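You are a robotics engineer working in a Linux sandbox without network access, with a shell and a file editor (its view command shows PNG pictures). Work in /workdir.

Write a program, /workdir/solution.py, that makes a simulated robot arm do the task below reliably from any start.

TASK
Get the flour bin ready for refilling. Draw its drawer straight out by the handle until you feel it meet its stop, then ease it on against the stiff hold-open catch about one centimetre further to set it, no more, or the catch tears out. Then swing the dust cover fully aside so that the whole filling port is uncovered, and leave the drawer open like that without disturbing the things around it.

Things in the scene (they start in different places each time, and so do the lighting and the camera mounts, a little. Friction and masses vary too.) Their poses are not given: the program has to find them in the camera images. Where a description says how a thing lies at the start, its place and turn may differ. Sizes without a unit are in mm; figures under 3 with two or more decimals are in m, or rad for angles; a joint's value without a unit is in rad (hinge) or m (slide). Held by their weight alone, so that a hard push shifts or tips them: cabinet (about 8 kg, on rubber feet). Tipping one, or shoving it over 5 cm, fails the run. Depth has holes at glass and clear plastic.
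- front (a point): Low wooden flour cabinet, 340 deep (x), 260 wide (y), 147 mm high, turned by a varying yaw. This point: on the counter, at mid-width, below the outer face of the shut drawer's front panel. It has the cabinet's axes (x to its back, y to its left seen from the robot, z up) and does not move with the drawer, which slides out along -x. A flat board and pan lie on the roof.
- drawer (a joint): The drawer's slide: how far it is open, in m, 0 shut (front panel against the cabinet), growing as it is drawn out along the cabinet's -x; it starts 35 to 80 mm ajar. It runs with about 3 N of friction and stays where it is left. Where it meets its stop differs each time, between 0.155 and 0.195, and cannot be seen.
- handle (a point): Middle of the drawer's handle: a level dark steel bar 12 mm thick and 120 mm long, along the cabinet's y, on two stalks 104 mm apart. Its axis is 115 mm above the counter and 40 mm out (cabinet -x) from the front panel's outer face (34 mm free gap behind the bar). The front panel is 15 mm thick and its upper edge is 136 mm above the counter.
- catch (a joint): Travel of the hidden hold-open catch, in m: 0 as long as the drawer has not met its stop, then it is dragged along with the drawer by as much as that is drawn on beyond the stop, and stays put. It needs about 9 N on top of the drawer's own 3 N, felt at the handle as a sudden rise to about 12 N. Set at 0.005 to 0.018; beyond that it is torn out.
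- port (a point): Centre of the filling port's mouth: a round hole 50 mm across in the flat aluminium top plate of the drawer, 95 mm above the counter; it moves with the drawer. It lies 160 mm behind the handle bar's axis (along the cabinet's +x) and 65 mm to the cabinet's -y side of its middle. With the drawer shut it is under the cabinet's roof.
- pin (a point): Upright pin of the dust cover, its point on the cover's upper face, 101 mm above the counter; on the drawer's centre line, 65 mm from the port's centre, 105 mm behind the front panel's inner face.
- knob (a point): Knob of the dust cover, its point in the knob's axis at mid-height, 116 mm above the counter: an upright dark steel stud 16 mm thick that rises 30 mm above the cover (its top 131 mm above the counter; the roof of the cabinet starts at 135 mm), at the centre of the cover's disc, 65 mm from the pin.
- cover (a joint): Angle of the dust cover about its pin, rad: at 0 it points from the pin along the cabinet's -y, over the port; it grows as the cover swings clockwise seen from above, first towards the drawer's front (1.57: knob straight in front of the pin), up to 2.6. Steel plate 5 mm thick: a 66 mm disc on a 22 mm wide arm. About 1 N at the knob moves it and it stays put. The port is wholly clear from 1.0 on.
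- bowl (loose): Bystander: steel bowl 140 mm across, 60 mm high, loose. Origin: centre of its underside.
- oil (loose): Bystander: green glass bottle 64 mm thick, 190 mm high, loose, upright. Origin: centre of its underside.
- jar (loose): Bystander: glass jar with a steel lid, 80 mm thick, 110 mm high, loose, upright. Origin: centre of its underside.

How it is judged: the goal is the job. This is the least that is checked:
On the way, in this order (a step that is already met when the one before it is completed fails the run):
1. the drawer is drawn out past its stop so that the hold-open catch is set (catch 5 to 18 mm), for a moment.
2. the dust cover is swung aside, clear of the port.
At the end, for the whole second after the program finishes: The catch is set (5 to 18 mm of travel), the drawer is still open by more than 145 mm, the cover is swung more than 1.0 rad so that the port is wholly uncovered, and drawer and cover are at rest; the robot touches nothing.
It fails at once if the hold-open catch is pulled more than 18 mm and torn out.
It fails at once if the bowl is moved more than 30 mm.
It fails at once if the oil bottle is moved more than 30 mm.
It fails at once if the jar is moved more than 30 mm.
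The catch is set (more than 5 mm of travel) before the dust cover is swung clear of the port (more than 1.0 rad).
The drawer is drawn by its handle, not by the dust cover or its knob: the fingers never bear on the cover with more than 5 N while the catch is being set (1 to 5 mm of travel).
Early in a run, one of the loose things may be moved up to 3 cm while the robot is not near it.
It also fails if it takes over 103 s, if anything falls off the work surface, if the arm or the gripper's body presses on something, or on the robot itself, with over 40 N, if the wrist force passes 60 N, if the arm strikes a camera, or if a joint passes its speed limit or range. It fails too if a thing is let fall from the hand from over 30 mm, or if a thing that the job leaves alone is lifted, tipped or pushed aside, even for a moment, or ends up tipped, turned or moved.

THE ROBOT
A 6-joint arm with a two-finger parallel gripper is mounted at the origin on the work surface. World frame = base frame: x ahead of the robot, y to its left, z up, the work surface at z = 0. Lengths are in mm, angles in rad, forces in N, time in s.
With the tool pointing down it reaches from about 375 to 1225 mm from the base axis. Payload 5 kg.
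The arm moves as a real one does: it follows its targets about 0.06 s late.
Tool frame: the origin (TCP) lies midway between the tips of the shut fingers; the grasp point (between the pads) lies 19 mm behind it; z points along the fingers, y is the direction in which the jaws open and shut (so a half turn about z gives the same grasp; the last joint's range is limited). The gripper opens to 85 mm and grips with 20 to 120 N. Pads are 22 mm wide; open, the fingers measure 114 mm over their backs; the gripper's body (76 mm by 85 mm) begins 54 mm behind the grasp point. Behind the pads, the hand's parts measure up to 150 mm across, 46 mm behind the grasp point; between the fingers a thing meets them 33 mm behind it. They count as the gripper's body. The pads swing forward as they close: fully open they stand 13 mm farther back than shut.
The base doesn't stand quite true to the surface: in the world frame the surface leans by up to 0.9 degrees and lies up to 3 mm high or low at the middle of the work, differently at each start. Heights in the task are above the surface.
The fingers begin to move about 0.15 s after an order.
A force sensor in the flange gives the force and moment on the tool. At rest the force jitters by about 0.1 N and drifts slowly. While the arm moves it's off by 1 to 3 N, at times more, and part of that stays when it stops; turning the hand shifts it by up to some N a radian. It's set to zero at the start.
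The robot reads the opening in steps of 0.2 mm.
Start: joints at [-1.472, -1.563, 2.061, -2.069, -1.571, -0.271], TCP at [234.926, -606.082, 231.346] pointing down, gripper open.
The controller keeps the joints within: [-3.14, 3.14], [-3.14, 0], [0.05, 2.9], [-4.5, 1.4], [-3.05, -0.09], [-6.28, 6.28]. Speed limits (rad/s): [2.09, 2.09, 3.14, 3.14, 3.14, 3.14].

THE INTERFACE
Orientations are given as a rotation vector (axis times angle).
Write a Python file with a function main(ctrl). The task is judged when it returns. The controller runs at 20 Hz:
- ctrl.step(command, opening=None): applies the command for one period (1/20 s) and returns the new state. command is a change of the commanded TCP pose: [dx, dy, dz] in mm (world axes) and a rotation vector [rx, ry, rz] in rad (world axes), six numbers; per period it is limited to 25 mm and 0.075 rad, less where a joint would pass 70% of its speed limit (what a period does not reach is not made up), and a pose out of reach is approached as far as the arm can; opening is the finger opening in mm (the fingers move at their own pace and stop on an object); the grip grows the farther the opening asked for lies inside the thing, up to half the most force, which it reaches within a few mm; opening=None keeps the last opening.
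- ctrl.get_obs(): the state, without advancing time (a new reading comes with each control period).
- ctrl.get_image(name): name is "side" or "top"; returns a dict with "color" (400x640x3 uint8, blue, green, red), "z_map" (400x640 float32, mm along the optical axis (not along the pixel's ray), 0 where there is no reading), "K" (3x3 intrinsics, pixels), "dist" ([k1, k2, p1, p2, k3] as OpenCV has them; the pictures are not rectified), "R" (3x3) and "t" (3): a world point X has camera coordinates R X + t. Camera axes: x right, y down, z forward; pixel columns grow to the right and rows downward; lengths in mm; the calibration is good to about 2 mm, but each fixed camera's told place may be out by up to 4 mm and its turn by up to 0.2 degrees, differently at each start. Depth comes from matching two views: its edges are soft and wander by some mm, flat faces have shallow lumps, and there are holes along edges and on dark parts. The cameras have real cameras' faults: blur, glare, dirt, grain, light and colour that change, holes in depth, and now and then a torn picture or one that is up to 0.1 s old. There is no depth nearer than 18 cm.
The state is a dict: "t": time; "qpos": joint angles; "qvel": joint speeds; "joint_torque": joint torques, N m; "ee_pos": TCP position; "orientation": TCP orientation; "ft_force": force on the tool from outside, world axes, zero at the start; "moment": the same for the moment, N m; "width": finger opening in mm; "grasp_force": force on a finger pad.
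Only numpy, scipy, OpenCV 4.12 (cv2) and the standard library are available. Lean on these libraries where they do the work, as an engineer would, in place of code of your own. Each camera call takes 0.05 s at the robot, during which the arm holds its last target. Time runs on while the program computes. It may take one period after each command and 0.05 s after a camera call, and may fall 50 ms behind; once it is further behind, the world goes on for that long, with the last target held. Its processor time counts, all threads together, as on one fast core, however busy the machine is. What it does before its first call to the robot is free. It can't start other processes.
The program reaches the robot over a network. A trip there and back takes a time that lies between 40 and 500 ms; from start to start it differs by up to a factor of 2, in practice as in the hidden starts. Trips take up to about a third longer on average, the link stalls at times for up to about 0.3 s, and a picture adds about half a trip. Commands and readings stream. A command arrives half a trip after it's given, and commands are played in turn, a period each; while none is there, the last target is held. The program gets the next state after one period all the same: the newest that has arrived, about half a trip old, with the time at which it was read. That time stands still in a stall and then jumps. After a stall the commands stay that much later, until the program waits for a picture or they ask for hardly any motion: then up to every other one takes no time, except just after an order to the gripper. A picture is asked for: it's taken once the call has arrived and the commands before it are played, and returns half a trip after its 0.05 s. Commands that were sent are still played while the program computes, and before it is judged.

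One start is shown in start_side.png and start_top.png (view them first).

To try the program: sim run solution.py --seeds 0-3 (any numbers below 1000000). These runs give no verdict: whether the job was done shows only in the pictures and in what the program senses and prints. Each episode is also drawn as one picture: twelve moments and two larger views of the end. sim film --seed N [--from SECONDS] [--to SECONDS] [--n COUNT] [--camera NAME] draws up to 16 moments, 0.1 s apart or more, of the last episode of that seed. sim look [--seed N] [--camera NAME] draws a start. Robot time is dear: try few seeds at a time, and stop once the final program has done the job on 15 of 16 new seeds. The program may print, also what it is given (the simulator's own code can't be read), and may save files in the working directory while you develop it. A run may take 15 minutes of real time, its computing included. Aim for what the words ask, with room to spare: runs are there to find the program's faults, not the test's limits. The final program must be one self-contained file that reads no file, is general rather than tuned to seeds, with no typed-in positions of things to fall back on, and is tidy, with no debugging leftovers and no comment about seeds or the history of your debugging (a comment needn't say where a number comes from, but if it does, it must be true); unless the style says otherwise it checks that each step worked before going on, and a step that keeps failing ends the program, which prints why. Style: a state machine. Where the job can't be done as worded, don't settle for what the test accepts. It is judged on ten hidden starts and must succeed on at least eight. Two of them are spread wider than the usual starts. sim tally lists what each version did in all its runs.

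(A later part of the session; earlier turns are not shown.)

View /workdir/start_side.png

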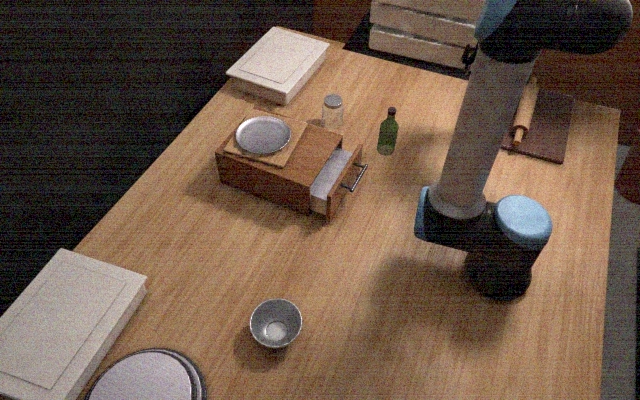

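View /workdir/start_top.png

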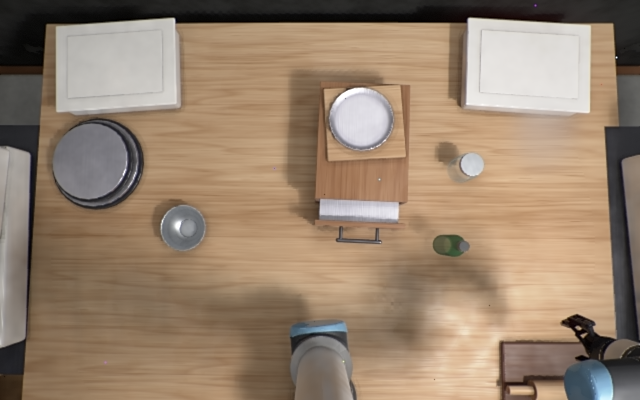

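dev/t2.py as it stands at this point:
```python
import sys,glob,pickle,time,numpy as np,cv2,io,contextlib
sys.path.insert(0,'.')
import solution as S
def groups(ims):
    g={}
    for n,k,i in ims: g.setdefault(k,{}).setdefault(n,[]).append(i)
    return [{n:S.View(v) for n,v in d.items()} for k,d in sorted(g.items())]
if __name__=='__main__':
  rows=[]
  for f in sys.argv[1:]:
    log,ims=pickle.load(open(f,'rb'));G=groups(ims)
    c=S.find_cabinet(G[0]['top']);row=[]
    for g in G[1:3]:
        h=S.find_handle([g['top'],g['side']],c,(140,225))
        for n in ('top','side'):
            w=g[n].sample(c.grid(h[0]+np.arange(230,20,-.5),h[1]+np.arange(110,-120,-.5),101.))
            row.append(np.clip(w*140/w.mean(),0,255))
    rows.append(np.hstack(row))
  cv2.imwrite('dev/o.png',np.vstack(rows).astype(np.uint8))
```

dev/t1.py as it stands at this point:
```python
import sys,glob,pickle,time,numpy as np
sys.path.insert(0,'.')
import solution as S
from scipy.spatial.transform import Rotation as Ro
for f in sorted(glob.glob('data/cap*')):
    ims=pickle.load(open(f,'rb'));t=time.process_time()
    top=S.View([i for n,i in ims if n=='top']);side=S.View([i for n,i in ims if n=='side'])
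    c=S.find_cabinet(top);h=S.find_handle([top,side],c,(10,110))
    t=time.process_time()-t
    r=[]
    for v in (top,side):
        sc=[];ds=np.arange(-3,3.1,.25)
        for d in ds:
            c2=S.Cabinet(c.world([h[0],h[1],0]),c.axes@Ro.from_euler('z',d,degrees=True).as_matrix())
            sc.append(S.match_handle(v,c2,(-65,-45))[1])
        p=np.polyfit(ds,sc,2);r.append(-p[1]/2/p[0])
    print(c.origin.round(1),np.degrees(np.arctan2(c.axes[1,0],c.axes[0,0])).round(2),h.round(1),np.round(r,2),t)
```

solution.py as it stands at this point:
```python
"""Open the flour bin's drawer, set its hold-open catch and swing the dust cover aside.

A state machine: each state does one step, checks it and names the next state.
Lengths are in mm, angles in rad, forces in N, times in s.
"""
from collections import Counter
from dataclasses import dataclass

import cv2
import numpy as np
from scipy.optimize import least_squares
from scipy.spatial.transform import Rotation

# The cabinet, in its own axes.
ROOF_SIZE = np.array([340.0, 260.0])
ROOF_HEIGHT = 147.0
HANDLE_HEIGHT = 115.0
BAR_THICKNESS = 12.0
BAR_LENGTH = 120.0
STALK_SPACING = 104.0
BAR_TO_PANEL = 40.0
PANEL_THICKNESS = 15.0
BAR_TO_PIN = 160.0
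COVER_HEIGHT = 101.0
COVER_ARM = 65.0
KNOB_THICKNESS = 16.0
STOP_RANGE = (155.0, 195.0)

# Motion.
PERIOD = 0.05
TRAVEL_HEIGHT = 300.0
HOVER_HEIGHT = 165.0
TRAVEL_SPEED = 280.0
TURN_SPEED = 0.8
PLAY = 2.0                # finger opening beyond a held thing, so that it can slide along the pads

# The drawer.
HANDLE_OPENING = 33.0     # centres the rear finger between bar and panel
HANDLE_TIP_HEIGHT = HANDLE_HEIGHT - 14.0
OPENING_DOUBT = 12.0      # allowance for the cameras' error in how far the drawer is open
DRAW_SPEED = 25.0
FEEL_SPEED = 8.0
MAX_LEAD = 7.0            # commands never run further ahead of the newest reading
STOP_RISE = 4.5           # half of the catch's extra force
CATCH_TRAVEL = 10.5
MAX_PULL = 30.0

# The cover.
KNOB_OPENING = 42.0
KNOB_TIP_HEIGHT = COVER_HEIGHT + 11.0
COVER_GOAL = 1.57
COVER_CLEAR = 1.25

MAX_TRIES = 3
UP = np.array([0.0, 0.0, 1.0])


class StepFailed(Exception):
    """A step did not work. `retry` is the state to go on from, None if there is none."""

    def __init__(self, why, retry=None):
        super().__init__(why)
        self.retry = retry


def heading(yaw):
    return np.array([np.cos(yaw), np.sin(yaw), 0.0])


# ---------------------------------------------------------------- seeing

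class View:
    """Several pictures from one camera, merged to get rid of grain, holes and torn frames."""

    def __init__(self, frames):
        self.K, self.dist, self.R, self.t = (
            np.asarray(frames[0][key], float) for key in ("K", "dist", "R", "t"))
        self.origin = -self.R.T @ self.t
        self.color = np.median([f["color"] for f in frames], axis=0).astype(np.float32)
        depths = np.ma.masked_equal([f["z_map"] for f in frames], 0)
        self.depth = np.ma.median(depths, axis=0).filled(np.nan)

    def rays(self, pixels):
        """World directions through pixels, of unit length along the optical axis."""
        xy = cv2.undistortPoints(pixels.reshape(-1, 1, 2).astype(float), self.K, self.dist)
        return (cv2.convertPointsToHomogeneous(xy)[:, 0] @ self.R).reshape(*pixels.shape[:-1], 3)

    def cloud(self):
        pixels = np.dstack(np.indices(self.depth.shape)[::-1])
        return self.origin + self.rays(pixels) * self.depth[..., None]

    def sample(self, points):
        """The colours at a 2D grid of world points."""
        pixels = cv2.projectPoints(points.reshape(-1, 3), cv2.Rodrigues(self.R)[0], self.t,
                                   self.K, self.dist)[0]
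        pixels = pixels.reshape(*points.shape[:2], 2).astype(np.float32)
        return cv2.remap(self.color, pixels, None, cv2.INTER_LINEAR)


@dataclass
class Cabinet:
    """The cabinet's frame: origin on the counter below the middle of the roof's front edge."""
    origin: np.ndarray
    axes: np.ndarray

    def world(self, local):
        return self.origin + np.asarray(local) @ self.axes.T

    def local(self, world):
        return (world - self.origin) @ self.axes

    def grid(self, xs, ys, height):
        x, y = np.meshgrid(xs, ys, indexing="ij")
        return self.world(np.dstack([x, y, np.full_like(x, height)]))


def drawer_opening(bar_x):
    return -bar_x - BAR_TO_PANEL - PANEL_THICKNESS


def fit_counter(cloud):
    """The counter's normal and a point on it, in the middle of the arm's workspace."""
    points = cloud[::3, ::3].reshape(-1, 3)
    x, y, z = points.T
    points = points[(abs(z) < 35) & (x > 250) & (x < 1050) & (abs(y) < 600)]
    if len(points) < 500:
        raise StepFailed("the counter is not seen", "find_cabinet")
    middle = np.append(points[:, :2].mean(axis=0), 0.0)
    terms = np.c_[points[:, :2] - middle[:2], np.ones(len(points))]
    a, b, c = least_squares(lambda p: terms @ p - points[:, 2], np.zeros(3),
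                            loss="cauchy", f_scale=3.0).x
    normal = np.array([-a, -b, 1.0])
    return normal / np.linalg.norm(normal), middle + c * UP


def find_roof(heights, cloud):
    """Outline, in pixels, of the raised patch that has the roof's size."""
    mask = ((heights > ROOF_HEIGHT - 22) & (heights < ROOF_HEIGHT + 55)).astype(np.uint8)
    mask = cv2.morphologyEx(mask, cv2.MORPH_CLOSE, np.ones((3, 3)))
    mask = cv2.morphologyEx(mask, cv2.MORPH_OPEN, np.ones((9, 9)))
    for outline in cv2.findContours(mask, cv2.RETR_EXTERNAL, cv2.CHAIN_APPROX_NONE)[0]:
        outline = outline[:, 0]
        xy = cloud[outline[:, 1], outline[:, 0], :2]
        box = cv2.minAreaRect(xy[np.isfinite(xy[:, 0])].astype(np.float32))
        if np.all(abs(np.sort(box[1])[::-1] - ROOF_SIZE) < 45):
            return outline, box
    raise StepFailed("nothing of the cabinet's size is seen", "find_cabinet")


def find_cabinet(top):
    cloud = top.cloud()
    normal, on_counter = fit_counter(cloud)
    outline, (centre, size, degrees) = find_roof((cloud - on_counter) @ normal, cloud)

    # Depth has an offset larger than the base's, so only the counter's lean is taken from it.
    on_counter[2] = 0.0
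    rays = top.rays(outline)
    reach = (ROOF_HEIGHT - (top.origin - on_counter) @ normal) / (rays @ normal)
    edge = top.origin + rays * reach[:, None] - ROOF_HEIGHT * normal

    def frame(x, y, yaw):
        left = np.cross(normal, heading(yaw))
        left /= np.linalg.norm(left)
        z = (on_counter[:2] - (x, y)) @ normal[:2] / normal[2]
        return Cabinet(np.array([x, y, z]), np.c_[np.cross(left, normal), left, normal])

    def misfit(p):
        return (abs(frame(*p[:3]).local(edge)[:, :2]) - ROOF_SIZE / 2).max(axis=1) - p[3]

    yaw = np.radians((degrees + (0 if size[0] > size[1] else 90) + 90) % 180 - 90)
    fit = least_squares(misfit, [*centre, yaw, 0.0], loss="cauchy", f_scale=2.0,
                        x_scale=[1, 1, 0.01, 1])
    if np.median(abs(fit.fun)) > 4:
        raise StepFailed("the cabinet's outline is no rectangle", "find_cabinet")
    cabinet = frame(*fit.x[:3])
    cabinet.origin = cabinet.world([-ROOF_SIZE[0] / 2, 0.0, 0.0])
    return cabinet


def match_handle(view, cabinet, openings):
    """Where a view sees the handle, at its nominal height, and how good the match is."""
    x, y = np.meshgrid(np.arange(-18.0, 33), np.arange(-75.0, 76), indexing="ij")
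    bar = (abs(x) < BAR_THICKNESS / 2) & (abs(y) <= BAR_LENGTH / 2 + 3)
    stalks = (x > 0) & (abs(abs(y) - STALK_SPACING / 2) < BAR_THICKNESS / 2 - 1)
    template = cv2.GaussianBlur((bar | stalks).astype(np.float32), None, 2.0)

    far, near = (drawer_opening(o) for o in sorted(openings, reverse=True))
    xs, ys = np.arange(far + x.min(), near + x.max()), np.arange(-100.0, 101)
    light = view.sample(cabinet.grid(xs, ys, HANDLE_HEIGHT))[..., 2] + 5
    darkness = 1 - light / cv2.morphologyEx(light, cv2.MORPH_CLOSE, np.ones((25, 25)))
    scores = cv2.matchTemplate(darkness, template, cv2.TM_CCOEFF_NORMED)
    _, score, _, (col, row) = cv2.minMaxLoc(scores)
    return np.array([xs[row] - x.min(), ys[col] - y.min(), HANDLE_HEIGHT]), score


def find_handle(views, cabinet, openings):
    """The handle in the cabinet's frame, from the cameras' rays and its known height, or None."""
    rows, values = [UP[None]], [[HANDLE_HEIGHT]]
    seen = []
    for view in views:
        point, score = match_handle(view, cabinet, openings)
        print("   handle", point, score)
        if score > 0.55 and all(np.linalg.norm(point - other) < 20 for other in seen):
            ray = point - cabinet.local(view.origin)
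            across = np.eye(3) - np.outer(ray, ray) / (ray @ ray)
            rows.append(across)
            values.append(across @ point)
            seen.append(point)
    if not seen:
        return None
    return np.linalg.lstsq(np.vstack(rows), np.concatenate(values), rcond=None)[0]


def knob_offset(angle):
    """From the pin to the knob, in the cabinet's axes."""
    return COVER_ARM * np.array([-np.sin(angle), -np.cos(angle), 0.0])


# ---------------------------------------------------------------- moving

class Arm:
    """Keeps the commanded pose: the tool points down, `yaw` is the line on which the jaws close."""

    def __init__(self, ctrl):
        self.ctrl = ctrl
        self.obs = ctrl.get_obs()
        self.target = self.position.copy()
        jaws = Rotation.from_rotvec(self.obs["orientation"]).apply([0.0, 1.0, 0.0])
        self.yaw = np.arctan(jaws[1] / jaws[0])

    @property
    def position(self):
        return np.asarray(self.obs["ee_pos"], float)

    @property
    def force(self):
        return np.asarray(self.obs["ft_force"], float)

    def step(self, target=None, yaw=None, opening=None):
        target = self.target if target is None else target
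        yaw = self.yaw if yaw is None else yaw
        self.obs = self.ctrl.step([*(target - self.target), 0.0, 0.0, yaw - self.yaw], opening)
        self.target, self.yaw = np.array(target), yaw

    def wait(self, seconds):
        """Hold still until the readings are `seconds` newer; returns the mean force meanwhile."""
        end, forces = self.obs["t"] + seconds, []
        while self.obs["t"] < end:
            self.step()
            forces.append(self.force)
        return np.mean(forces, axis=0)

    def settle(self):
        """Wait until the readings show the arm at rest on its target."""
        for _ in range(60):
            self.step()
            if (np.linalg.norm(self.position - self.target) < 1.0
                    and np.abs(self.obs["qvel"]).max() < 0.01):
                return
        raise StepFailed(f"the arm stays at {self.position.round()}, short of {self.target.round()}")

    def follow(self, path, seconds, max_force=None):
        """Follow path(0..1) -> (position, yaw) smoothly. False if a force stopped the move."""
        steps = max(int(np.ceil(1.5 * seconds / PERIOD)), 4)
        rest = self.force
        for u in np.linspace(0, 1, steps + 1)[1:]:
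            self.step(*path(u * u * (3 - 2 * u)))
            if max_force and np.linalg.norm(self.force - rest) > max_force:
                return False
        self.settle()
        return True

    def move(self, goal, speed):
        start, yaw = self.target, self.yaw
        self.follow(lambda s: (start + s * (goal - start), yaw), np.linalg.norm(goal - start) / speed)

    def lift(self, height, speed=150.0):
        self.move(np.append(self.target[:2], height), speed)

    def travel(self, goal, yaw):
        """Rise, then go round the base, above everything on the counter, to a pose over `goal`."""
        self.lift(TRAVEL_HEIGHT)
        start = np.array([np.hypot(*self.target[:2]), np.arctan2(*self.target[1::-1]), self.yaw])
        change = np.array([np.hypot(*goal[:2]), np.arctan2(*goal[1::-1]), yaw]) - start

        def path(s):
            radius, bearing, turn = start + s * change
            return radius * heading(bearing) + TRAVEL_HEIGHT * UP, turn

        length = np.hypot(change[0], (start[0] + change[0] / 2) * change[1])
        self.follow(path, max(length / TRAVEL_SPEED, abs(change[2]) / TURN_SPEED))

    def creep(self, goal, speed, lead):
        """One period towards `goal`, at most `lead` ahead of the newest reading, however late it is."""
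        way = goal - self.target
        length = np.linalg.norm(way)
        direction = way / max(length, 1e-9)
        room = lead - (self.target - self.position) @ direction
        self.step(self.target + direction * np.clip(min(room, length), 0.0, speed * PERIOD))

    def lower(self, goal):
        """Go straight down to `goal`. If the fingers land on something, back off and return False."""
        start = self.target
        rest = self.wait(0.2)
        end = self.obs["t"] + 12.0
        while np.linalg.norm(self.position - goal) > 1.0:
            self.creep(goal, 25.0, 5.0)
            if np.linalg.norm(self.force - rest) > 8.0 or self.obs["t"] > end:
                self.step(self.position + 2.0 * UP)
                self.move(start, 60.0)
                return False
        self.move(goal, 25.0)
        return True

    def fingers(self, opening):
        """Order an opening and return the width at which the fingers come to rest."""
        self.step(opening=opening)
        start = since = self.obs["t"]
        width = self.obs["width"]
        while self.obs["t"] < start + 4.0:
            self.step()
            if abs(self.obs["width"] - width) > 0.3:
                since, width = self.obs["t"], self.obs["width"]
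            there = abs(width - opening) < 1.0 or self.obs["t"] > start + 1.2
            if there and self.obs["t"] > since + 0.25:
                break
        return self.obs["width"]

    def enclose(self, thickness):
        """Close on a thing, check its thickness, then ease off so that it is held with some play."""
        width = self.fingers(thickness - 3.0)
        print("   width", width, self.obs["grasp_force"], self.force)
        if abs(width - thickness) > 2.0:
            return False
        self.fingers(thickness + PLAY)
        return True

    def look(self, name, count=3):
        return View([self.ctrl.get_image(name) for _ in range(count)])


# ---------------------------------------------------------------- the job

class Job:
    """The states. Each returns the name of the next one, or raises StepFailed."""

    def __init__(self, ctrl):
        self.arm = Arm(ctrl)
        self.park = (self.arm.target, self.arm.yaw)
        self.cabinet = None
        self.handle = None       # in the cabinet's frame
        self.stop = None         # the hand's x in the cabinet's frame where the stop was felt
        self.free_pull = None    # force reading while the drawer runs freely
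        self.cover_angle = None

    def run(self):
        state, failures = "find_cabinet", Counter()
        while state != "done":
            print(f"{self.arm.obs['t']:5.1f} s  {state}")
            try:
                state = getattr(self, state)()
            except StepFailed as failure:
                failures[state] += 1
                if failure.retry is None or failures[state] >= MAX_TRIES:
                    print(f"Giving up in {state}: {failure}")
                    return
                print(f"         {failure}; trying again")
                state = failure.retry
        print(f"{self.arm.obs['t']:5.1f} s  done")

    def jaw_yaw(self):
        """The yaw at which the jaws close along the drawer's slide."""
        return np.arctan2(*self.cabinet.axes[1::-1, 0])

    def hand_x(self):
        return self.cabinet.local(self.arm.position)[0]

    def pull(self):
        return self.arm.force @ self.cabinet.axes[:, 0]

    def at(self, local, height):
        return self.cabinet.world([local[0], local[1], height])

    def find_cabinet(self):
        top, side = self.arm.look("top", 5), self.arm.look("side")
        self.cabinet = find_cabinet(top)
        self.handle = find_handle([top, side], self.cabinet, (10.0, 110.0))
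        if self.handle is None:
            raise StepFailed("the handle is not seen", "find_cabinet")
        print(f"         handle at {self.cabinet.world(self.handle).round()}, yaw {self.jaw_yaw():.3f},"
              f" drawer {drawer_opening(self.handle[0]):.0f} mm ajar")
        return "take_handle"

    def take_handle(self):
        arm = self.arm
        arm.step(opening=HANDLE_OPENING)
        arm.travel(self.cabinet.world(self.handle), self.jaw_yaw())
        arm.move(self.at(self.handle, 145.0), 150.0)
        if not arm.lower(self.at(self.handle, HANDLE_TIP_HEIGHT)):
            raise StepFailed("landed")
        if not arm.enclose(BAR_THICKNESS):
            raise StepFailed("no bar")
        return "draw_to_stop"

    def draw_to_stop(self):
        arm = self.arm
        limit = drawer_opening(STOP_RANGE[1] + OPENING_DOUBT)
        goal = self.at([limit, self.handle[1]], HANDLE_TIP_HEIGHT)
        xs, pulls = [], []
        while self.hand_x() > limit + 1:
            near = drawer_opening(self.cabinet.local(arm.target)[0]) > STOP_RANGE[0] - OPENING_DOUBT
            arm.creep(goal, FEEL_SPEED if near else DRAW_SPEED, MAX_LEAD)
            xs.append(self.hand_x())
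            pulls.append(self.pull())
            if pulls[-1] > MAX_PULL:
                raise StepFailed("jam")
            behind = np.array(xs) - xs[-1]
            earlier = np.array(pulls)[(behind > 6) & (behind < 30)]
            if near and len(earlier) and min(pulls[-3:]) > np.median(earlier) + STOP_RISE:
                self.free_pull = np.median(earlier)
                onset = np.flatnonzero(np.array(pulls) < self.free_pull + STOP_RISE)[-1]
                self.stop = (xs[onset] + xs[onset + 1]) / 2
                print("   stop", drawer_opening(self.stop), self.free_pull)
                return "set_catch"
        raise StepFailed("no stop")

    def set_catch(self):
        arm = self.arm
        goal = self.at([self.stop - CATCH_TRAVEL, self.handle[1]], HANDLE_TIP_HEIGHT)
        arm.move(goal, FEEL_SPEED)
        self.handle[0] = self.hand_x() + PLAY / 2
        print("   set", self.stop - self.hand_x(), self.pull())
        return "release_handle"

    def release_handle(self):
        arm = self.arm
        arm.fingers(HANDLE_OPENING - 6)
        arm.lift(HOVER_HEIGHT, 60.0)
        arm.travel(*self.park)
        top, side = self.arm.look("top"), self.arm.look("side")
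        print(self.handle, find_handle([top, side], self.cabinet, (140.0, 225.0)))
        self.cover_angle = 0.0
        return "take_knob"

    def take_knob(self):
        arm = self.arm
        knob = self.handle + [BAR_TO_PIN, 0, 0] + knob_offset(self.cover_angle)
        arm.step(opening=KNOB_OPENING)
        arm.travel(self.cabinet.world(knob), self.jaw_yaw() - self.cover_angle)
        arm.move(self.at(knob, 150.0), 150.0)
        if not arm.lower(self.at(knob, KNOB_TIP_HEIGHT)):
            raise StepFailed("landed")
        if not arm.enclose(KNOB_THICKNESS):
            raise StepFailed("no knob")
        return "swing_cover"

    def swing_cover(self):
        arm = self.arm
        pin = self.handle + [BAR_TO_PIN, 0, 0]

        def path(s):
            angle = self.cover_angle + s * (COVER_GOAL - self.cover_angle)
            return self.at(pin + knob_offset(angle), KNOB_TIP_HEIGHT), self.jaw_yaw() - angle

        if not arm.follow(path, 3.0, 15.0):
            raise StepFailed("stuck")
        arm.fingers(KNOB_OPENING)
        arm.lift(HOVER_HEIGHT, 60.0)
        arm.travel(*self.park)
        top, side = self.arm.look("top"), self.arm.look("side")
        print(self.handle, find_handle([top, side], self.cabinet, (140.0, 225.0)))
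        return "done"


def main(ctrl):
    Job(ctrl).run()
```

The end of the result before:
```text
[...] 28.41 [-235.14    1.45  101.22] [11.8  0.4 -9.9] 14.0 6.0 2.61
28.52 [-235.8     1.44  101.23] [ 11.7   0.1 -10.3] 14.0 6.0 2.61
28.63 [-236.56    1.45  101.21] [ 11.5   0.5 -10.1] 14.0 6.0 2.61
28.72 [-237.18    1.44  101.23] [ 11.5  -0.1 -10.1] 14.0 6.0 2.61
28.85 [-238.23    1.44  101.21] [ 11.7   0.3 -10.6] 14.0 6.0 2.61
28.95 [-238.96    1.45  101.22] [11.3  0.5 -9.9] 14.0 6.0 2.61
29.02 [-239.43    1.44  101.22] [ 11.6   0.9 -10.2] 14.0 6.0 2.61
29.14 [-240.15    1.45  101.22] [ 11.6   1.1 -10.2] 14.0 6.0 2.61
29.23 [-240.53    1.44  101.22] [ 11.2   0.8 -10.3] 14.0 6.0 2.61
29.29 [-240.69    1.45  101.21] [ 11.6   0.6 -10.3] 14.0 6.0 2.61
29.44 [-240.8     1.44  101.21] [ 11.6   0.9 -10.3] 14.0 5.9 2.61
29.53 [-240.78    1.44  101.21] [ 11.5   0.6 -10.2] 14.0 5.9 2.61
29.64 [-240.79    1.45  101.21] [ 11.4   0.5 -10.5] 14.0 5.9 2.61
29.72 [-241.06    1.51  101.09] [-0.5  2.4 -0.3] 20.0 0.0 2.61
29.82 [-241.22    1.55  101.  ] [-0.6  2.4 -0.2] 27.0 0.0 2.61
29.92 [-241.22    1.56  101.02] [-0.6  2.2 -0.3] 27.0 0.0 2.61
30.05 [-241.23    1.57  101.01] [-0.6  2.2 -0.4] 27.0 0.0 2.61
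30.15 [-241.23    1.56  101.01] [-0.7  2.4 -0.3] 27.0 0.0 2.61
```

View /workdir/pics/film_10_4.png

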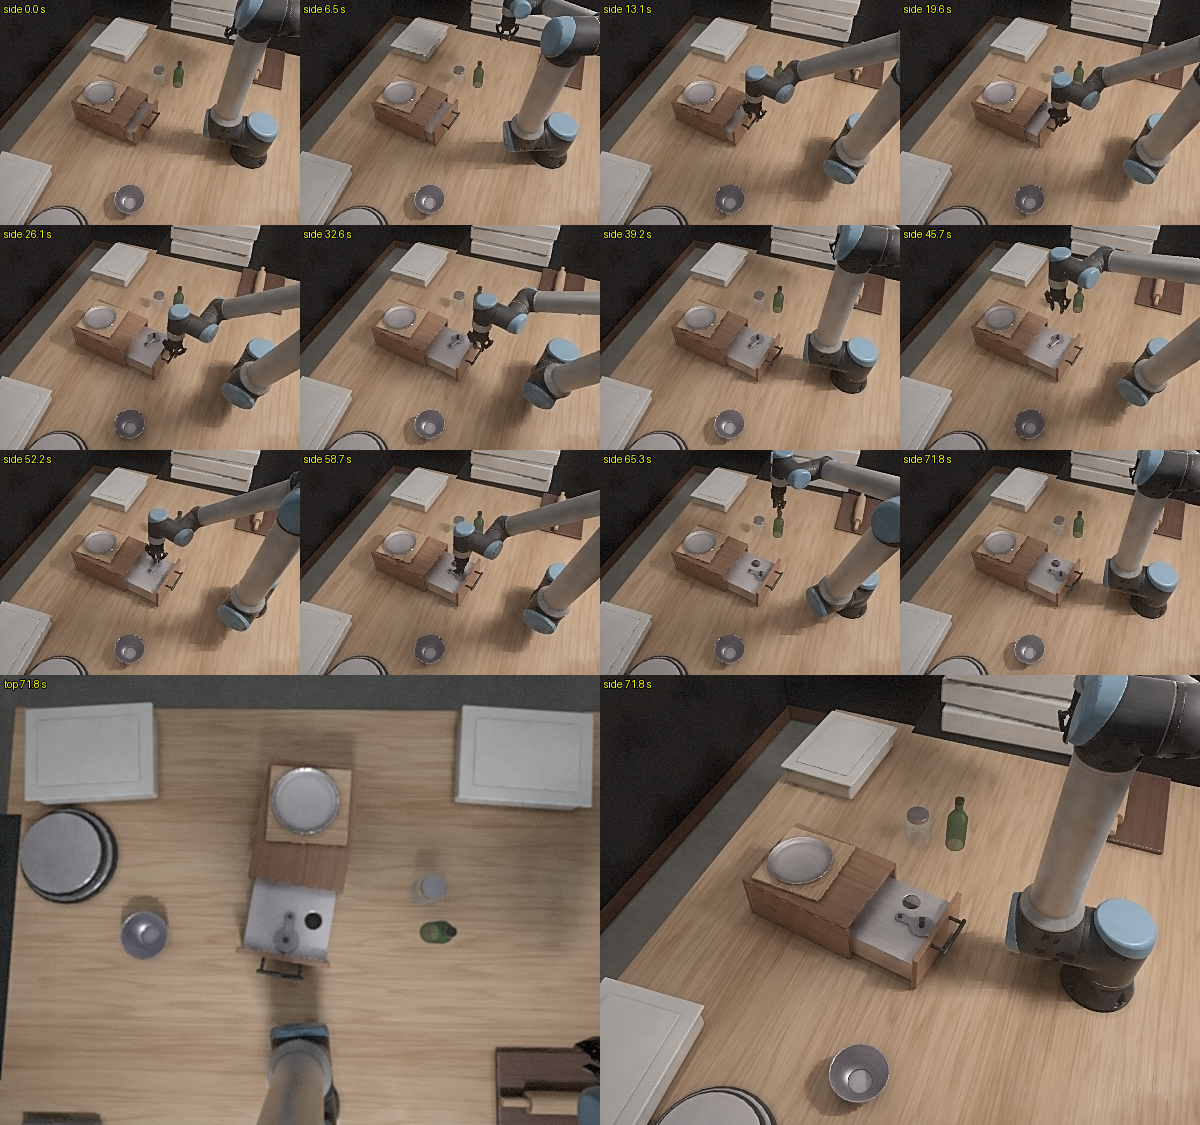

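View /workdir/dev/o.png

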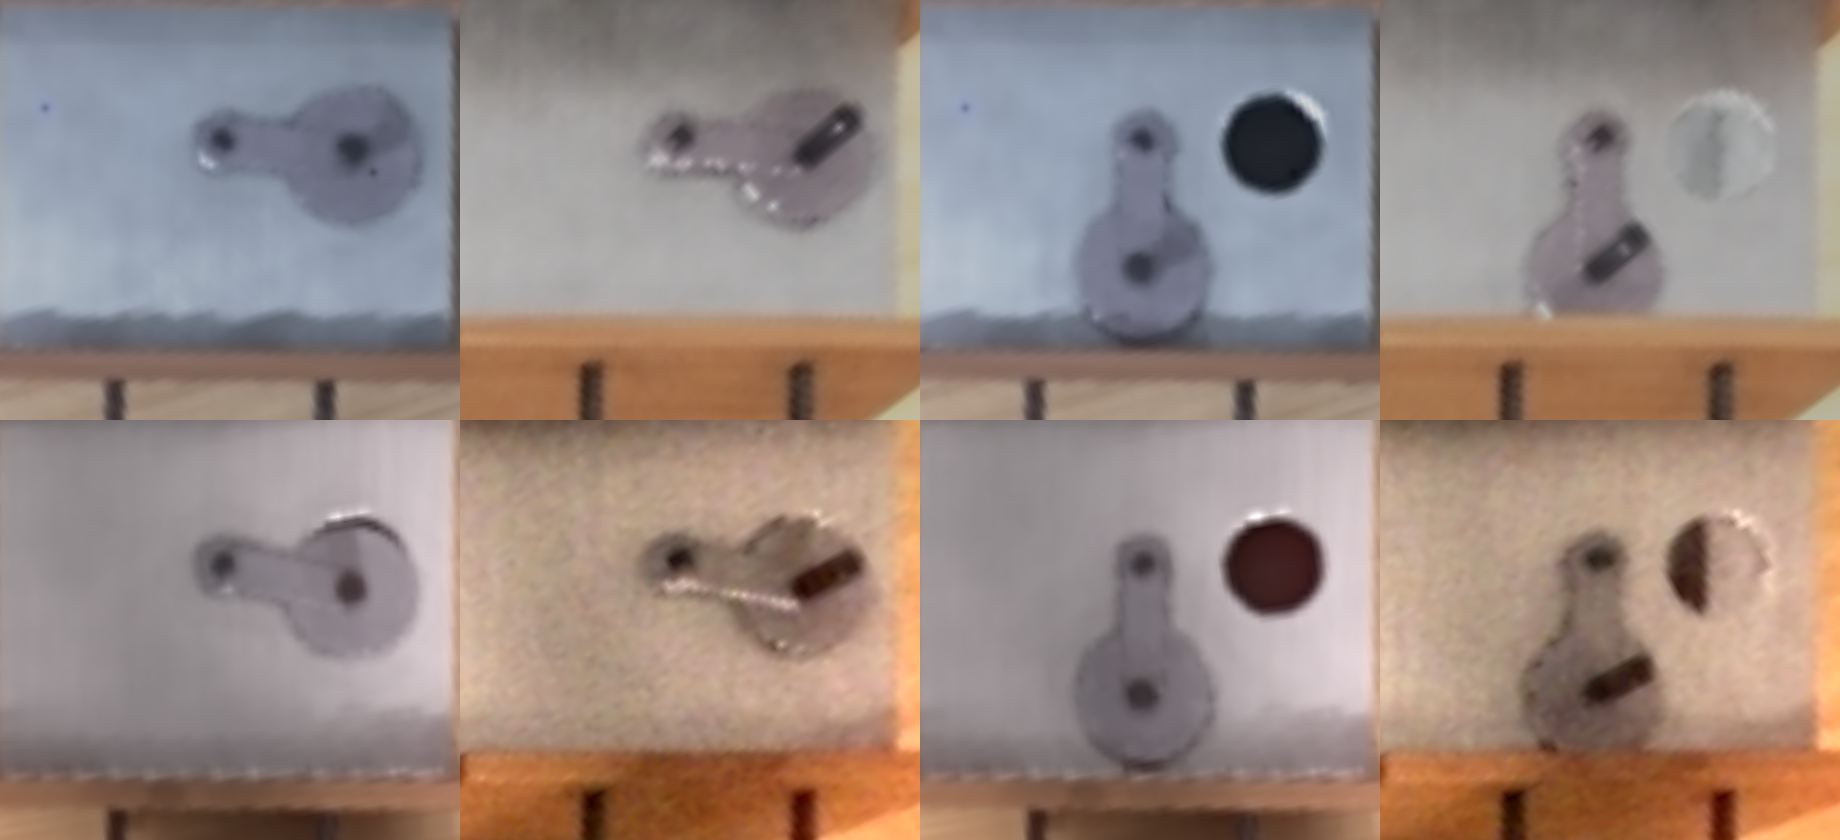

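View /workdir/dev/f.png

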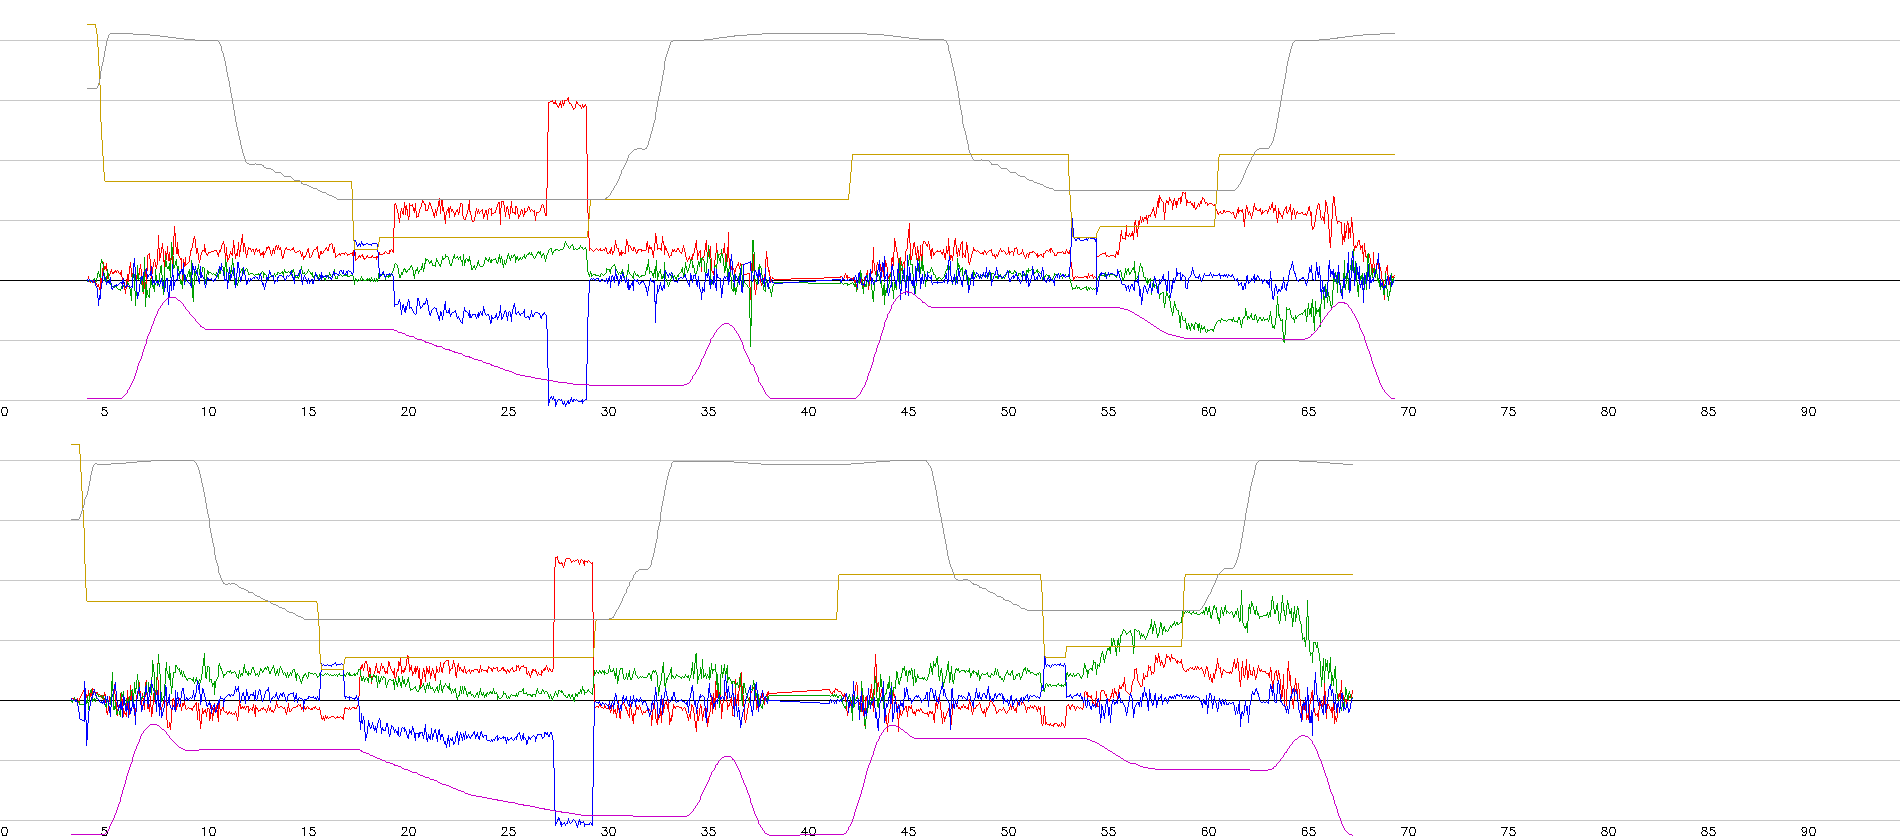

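```bash
cd /workdir; cat > dev/edit.py <<'E'
s=open('solution.py').read()
def between(a,b,new):
    global s
    i=s.index(a);j=s.index(b,i);s=s[:i]+new+s[j:]
def rep(a,b):
    global s
    assert s.count(a)==1,a
    s=s.replace(a,b)
rep("from scipy.optimize","from scipy.ndimage import distance_transform_edt\nfrom scipy.optimize")
between("# Motion.","MAX_TRIES",'''# Motion.
PERIOD = 0.05
TRAVEL_HEIGHT = 280.0     # fingertips well above the bottle, the tallest thing around
HOVER_HEIGHT = 150.0      # fingertips above the drawer's panel and the knob
TRAVEL_SPEED = 300.0
TURN_SPEED = 0.9
PARK_RADIUS = 520.0
PARK_SWING = 0.8          # the arm turns this far to the right to clear both cameras' views
PLAY = 2.0                # finger opening beyond a held thing, so that it can slide along the pads

# The drawer.
HANDLE_OPENING = 33.0     # leaves the rear finger as much room to the panel as to the bar
HANDLE_TIP_HEIGHT = HANDLE_HEIGHT - 14.0
OPENING_DOUBT = 14.0      # allowance for the cameras' error in how far the drawer is open
DRAW_SPEED = 25.0
FEEL_SPEED = 8.0
MAX_LEAD = 7.0            # commands stay this near the newest reading, which bounds the overshoot
STOP_RISE = 4.5           # half of the catch's extra force
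STOP_PROOF = 1.5          # travel over which the rise must last
CATCH_TRAVEL = 11.0       # of the hand's target; a little of it goes into bending the arm
CATCH_RANGE = (7.0, 15.0)
MAX_PULL = 30.0

# The cover.
KNOB_OPENING = 44.0
KNOB_TIP_HEIGHT = COVER_HEIGHT + 11.0
COVER_GOAL = 1.57
COVER_CLEAR = 1.25

''')
rep("PANEL_THICKNESS = 15.0\n","PANEL_THICKNESS = 15.0\nPANEL_HEIGHT = 136.0\n")
rep("KNOB_THICKNESS = 16.0\n","COVER_RANGE = 2.6\nKNOB_THICKNESS = 16.0\nKNOB_LENGTH = 30.0\n")
between("def drawer_opening","def fit_counter",'''def drawer_opening(bar_x):
    """How far the drawer is open when its bar is at `bar_x` in the cabinet's frame."""
    return -bar_x - BAR_TO_PANEL - PANEL_THICKNESS


def bar_position(opening):
    return -opening - BAR_TO_PANEL - PANEL_THICKNESS


def knob_position(handle, angle):
    """The knob's axis, level with the handle, for one cover angle or an array of them."""
    angle = np.asarray(angle, float)
    return handle + np.stack([BAR_TO_PIN - COVER_ARM * np.sin(angle),
                              -COVER_ARM * np.cos(angle), np.zeros_like(angle)], axis=-1)


''')
between("def find_roof","    def frame(",'''def find_roof(top, heights, normal, on_counter):
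    """Outline and bounding box, on the counter, of the raised patch that has the roof's size."""
    nearest = distance_transform_edt(np.isnan(heights), return_distances=False, return_indices=True)
    heights = heights[tuple(nearest)]
    mask = ((heights > ROOF_HEIGHT - 24) & (heights < ROOF_HEIGHT + 55)).astype(np.uint8)
    mask = cv2.morphologyEx(mask, cv2.MORPH_OPEN, np.ones((9, 9)))
    for outline in cv2.findContours(mask, cv2.RETR_EXTERNAL, cv2.CHAIN_APPROX_NONE)[0]:
        rays = top.rays(outline[:, 0])
        reach = (ROOF_HEIGHT - (top.origin - on_counter) @ normal) / (rays @ normal)
        edge = top.origin + rays * reach[:, None] - ROOF_HEIGHT * normal
        box = cv2.minAreaRect(edge[:, :2].astype(np.float32))
        if np.all(abs(np.sort(box[1])[::-1] - ROOF_SIZE) < 55):
            return edge, box
    raise StepFailed("nothing of the cabinet's size is seen", "find_cabinet")


def locate_cabinet(top):
    """Fit the roof's rectangle to the top camera's depth."""
    cloud = top.cloud()
    normal, on_counter = fit_counter(cloud)
    heights = (cloud - on_counter) @ normal
    # Depth can be further off than the counter is, so only the counter's lean is kept.
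    on_counter[2] = 0.0
    edge, (centre, size, degrees) = find_roof(top, heights, normal, on_counter)

''')
rep("(drawer_opening(o) for o in sorted(openings, reverse=True))","bar_position(max(openings)), bar_position(min(openings))")
between("def find_handle","# ---------------------------------------------------------------- moving",'''def sight_handle(views, cabinet, openings):
    """(view, point) for the views that see the handle and agree with the best of them."""
    matches = [(view, *match_handle(view, cabinet, openings)) for view in views]
    best = max(matches, key=lambda match: match[2])[1]
    return [(view, point) for view, point, score in matches
            if score > 0.55 and np.linalg.norm(point - best) < 20]


def triangulate(sightings, cabinet):
    """The handle in the cabinet's frame that best fits the cameras' rays and its known height."""
    rows, values = [UP[None]], [[HANDLE_HEIGHT]]
    for view, point in sightings:
        ray = point - cabinet.local(view.origin)
        across = np.eye(3) - np.outer(ray, ray) / (ray @ ray)
        rows.append(across)
        values.append(across @ point)
    return np.linalg.lstsq(np.vstack(rows), np.concatenate(values), rcond=None)[0]


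def measure_cover(sightings, cabinet):
    """The cover's angle: where on its circle the knob is darker than all around it, or None.

    Each view is anchored on its own sighting of the handle, which cancels its mounting error.
    """
    angles = np.arange(-0.15, COVER_RANGE, 0.01)
    ring = np.array([heading(a) for a in np.linspace(0, 2 * np.pi, 16, endpoint=False)])
    contrasts = []
    for view, handle in sightings:
        for rise in np.linspace(0.2, 0.9, 4) * KNOB_LENGTH:
            knobs = knob_position(handle, angles)[:, None] + (COVER_HEIGHT + rise - HANDLE_HEIGHT) * UP
            inner, outer = (view.sample(cabinet.world(knobs + radius * ring)).mean(axis=2) + 5
                            for radius in (0.25 * KNOB_THICKNESS, 1.1 * KNOB_THICKNESS))
            contrasts.append(1 - inner.mean(axis=1) / np.percentile(outer, 30, axis=1))
    contrast = np.mean(np.clip(contrasts, 0, None), axis=0)
    return angles[contrast.argmax()] if contrast.max() > 0.12 else None


''')
between("    def travel(","        start = np.array([np.hypot",'''    def travel(self, goal, yaw):
        """Rise, then go round the base, above everything on the counter, to a pose over `goal`."""
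        if self.target[2] < TRAVEL_HEIGHT - 1:
            self.lift(TRAVEL_HEIGHT)
''')
between("    def lift(","    def travel(",'''    def lift(self, height):
        self.move(np.append(self.target[:2], height), 150.0)

''')
between("    def lower(","    def fingers(",'''    def lower(self, goal):
        """Go straight down to `goal`; if the fingers land on something, back off and return where."""
        start = self.target
        rest = self.wait(0.2)
        end = self.obs["t"] + 12.0
        while np.linalg.norm(self.position - goal) > 1.0:
            self.creep(goal, 25.0, 5.0)
            if np.linalg.norm(self.force - rest) > 10.0 or self.obs["t"] > end:
                landing = self.position
                self.step(landing + 2.0 * UP)
                self.move(start, 60.0)
                return landing
        self.step(goal)
        return None

''')
between("    def enclose(","# ---------------------------------------------------------------- the job",'''    def enclose(self, thickness):
        """Close on a thing to centre it and check that it is there, then ease off to leave play."""
        width = self.fingers(thickness - 3.0)
        found = self.obs["grasp_force"] > 10.0 and abs(width - thickness) < 4.0
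        self.fingers(thickness + PLAY)
        return found

    def look(self):
        """The top and the side view."""
        return [View([self.ctrl.get_image(name) for _ in range(3)]) for name in ("top", "side")]


''')
between("class Job:","def main(",'''class Job:
    """The states. Each returns the name of the next one, or raises StepFailed."""

    def __init__(self, ctrl):
        self.arm = Arm(ctrl)
        self.cabinet = None
        self.handle = None       # in the cabinet's frame
        self.record = []         # (hand's x in the cabinet's frame, pull) while drawing
        self.catch_pull = None   # a pull above this means that the catch is being dragged
        self.stop = None         # the hand's x where the stop was felt
        self.cover_angle = None

    def run(self):
        state, failures = "find_cabinet", Counter()
        while state != "done":
            print(f"{self.arm.obs['t']:5.1f} s  {state}")
            try:
                state = getattr(self, state)()
            except StepFailed as failure:
                failures[state] += 1
                if failure.retry is None or failures[state] >= MAX_TRIES:
                    print(f"Giving up in {state}: {failure}.")
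                    return
                report(f"{failure}; trying again")
                state = failure.retry
        print("Done: the catch is set and the port is uncovered.")

    # Helpers.

    def at(self, local, height):
        return self.cabinet.world([local[0], local[1], height])

    def jaw_yaw(self):
        """The yaw at which the jaws close along the drawer's slide."""
        return np.arctan2(*self.cabinet.axes[1::-1, 0])

    def hover(self, local, yaw, opening):
        self.arm.step(opening=opening)
        self.arm.travel(self.at(local, HOVER_HEIGHT), yaw)
        self.arm.move(self.at(local, HOVER_HEIGHT), 150.0)

    def park(self, opening):
        """Let go and move out of the cameras' way."""
        self.arm.fingers(opening)
        bearing = np.arctan2(*self.cabinet.origin[1::-1]) - PARK_SWING
        self.arm.travel(PARK_RADIUS * heading(bearing), self.jaw_yaw())

    def draw(self, bar_x, speed):
        """One period of drawing towards `bar_x`; returns the positions and pulls so far."""
        arm = self.arm
        arm.creep(self.at([bar_x, self.handle[1]], HANDLE_TIP_HEIGHT), speed, MAX_LEAD)
        self.record.append((self.cabinet.local(arm.position)[0], arm.force @ self.cabinet.axes[:, 0]))
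        xs, pulls = np.array(self.record).T
        if pulls[-1] > MAX_PULL:
            arm.step(arm.position)
            self.park(HANDLE_OPENING)
            raise StepFailed(f"the drawer jams, {drawer_opening(xs[-1]):.0f} mm open")
        return xs, pulls

    def inspect(self, state):
        """Check that the drawer is where the hand left it, and measure the cover's angle."""
        opening = drawer_opening(self.handle[0])
        sightings = sight_handle(self.arm.look(), self.cabinet, (opening - 30, opening + 30))
        if not sightings:
            raise StepFailed("the handle is not seen where it was left", state)
        seen = drawer_opening(triangulate(sightings, self.cabinet)[0])
        if abs(seen - opening) > OPENING_DOUBT:
            raise StepFailed(f"the drawer is {seen:.0f} mm open, not {opening:.0f} mm", state)
        self.cover_angle = measure_cover(sightings, self.cabinet)
        if self.cover_angle is None:
            raise StepFailed("the cover's knob is not seen", state)
        report(f"drawer seen {seen:.1f} mm open, cover at {self.cover_angle:.2f} rad")

    # States.

    def find_cabinet(self):
        views = self.arm.look()
        self.cabinet = locate_cabinet(views[0])
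        sightings = sight_handle(views, self.cabinet, (10.0, 110.0))
        if not sightings:
            raise StepFailed("the handle is not seen", "find_cabinet")
        self.handle = triangulate(sightings, self.cabinet)
        report(f"handle at {self.cabinet.world(self.handle).round()} from {len(sightings)} view(s), "
               f"yaw {self.jaw_yaw():.2f} rad, drawer {drawer_opening(self.handle[0]):.0f} mm ajar")
        return "take_handle"

    def take_handle(self):
        self.hover(self.handle, self.jaw_yaw(), HANDLE_OPENING)
        landing = self.arm.lower(self.at(self.handle, HANDLE_TIP_HEIGHT))
        if landing is not None:
            # A high landing is on the panel, so too far in; a low one is on the bar, too far out.
            on_panel = self.cabinet.local(landing)[2] > PANEL_HEIGHT - 8
            self.handle[0] += -6.0 if on_panel else 6.0
            raise StepFailed(f"a finger landed on the {'panel' if on_panel else 'bar'}", "take_handle")
        if not self.arm.enclose(BAR_THICKNESS):
            self.park(HANDLE_OPENING)
            raise StepFailed("the bar is not between the fingers", "find_cabinet")
        return "draw_to_stop"

    def draw_to_stop(self):
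        """Draw until the pull rises, and stays, above what it was over the last centimetres."""
        first = bar_position(STOP_RANGE[0] - OPENING_DOUBT)
        last = bar_position(STOP_RANGE[1] + OPENING_DOUBT + STOP_PROOF)
        end = self.arm.obs["t"] + 35.0
        while self.arm.obs["t"] < end:
            near = self.cabinet.local(self.arm.target)[0] < first
            xs, pulls = self.draw(last, FEEL_SPEED if near else DRAW_SPEED)
            behind = xs - xs[-1]
            earlier = pulls[(behind > 6) & (behind < 30)]
            if near and len(earlier):
                self.catch_pull = np.median(earlier) + STOP_RISE
                free = np.flatnonzero(pulls < self.catch_pull)[-1]
                if free + 1 < len(xs) and behind[free + 1] > STOP_PROOF:
                    self.stop = (xs[free] + xs[free + 1]) / 2
                    report(f"stop felt {drawer_opening(self.stop):.1f} mm open")
                    return "set_catch"
            if xs[-1] < last + 1:
                break
        self.park(HANDLE_OPENING)
        raise StepFailed("no stop was felt within the drawer's travel")

    def set_catch(self):
        """Ease on by the catch's travel and check that it was dragged all the way."""
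        goal = self.stop - CATCH_TRAVEL
        for _ in range(int(5.0 / PERIOD)):
            xs, pulls = self.draw(goal, FEEL_SPEED)
            if xs[-1] < goal + 1.5 and len(xs) > 8 and np.ptp(xs[-8:]) < 0.1:
                break
        loaded = (pulls[1:] > self.catch_pull) & (xs[1:] < self.stop)
        dragged = -np.diff(np.minimum(xs, self.stop))[loaded].sum()
        if dragged < CATCH_RANGE[0] and np.median(pulls[-8:]) < self.catch_pull:
            raise StepFailed("the rise in force did not last, so it was not the stop", "draw_to_stop")
        self.handle[0] = xs[-1] + PLAY / 2
        report(f"catch dragged {dragged:.1f} mm, drawer {drawer_opening(self.handle[0]):.1f} mm open")
        self.park(HANDLE_OPENING - 5)
        if not CATCH_RANGE[0] <= dragged <= CATCH_RANGE[1]:
            raise StepFailed(f"the catch was dragged {dragged:.1f} mm")
        return "find_knob"

    def find_knob(self):
        self.inspect("find_knob")
        return "take_knob"

    def take_knob(self):
        knob = knob_position(self.handle, self.cover_angle)
        self.hover(knob, self.jaw_yaw() - self.cover_angle, KNOB_OPENING)
        landing = self.arm.lower(self.at(knob, KNOB_TIP_HEIGHT))
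        if landing is not None or not self.arm.enclose(KNOB_THICKNESS):
            self.park(KNOB_OPENING)
            raise StepFailed("the knob is not between the fingers", "find_knob")
        return "swing_cover"

    def swing_cover(self):
        """Lead the knob round the pin, the jaws turning with it so that it is free radially."""
        def path(s):
            angle = self.cover_angle + s * (COVER_GOAL - self.cover_angle)
            return self.at(knob_position(self.handle, angle), KNOB_TIP_HEIGHT), self.jaw_yaw() - angle

        swung = self.arm.follow(path, 2.5, max_force=20.0)
        self.park(KNOB_OPENING)
        if not swung:
            raise StepFailed("the cover resists", "find_knob")
        return "check_port"

    def check_port(self):
        self.inspect("check_port")
        if self.cover_angle < COVER_CLEAR:
            raise StepFailed("the cover is not well clear of the port", "take_knob")
        return "done"


''')
rep('''def heading(yaw):''','''def report(text):
    print(f"         {text}")


def heading(yaw):''')
open('solution.py','w').write(s)
E
python3 dev/edit.py
sed -i 's/S.find_cabinet/S.locate_cabinet/; s/S.find_handle(\(\[[^]]*\]\]*\),c,\(([0-9,]*)\))/S.triangulate(S.sight_handle(\1,c,\2),c)/' dev/t1.py dev/t3.py dev/t2.py
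python3 dev/t1.py
cat > dev/t4.py <<'E'
import sys,pickle,numpy as np,cv2
sys.path.insert(0,'.');sys.path.insert(0,'dev')
import solution as S
from t2 import groups
src=open('solution.py').read().replace("return angles[contrast.argmax()] if contrast.max() > 0.12 else None","a=angles[contrast.argmax()];return round(a,2),round(contrast.max(),2),round(contrast[abs(angles-a)>.25].max(),2)")
exec(src,S.__dict__)
tiles=[]
for f in sys.argv[1:]:
    log,ims=pickle.load(open(f,'rb'));G=groups(ims);c=S.locate_cabinet(G[0]['top'])
    for g in G[1:]:
        s=S.sight_handle([g['top'],g['side']],c,(140,225))
        print(f[-10:],[round(S.match_handle(g[n],c,(140,225))[1],2) for n in g],*[np.array(S.measure_cover(x,c)) for x in [s]+[[k] for k in s]])
        h=s[0][1];w=g['top'].sample(c.grid(h[0]+np.arange(210,-20,-1.),h[1]+np.arange(115,-115,-1.),101.));tiles.append(np.clip(w*140/w.mean(),0,255))
while len(tiles)%8: tiles.append(tiles[0]*0)
cv2.imwrite('dev/o.png',np.vstack([np.hstack(tiles[i:i+8]) for i in range(0,len(tiles),8)]).astype(np.uint8))
E
python3 dev/t4.py data/run*
cat > dev/reach.py <<'E'
import sys,types,numpy as np
m=types.ModuleType('sol');sys.modules['sol']=m
exec(open('/workdir/solution.py').read(),m.__dict__)
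def main(ctrl):
    a=m.Arm(ctrl);a.fingers(14);d=m.heading(0.0)
    a.travel(360*d,0.0);a.move(360*d+101*m.UP,150)
    for r in (340,320,300,285):
        a.move(r*d+101*m.UP,40);print(r,a.position,a.obs['qpos'].round(2),a.force.round(1),a.obs['joint_torque'].round(1))
    a.travel(520*m.heading(-.8),0);print(a.position)
E
sim run dev/reach.py --seeds 5
```

```text
[600.3 -85.7  -1.3] 3.41 [-118.9   -3.3  114.7] [0.57 0.18] 0.48043453199999986
[683.3 -30.4  -1.3] 8.12 [-105.3   -3.6  116.4] [0.28 0.41] 0.38661834299999986
[643.9  35.9   0.8] 12.94 [-107.5    0.3  114.7] [-0.48 -0.57] 0.464364566
[6.145e+02 5.050e+01 5.000e-01] -4.66 [-129.8   -0.4  114.4] [-0.27 -0.16] 0.35635005799999986
[ 5.911e+02  1.500e+00 -2.000e-01] -12.78 [-124.8    1.1  114.5] [0.48 0.41] 0.3356571170000002
[ 6.646e+02 -7.750e+01 -6.000e-01] 11.78 [-115.5   -0.2  115.3] [-0.49 -0.37] 0.3310228359999998
[ 6.184e+02  4.190e+01 -3.000e-01] -8.87 [-102.8    1.6  114.3] [-0.18  0.21] 0.35861758600000027
[6.914e+02 3.720e+01 2.000e-01] -17.44 [-102.7    0.2  114.4] [-0.16  0.36] 0.3542459789999999
920929.pkl [0.99, 0.96] [0.1        0.43000001 0.01      ] [0.09       0.46000001 0.02      ] [0.13       0.43000001 0.01      ]
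920929.pkl [0.99, 0.96] [1.58 0.44 0.05] [1.57 0.47 0.1 ] [1.58 0.41 0.01]
920989.pkl [0.86, 0.86] [0.22       0.55000001 0.01      ] [0.21 0.5  0.02] [0.23       0.60000002 0.02      ]
920989.pkl [0.86, 0.86] [1.57 0.5  0.09] [1.58       0.44999999 0.12      ] [1.54 0.56 0.12]
seed 5: ran (19.17 s)
  peaks (forces smoothed over 0.04 s; joint_speed as a share of its limit): {'wrist_N': 3.69, 'joint_speed': 0.21}
  printed:
    340 [3.40006838e+02 3.06548371e-03 1.00965022e+02] [-0.54 -2.07  2.68 -2.18 -1.57  1.03] [ 1.5 -0.   0.3] [  0.3  10.1 -39.6  -4.1  -0.    0.1]
    320 [3.20028026e+02 9.06233291e-04 1.00984447e+02] [-0.57 -2.15  2.71 -2.13 -1.57  1.  ] [ 1.6  0.2 -0.2] [  0.6  15.9 -40.8  -4.2  -0.    0.1]
    300 [3.00004211e+02 2.17526846e-03 1.00973656e+02] [-0.62 -2.23  2.73 -2.07 -1.57  0.95] [ 1.1 -0.2 -0. ] [  0.6  20.8 -42.   -4.2  -0.    0.1]
    285 [ 2.85013052e+02 -1.71511080e-02  1.00998796e+02] [-0.66 -2.3   2.75 -2.02 -1.57  0.91] [ 1.4 -0.   0.1] [  0.6  24.4 -42.8  -4.2  -0.    0.1]
    [ 362.23703979 -373.10628774  279.96916349]
seed 5 drawn, picture: /workdir/pics/film_11_5.png
1 run
```

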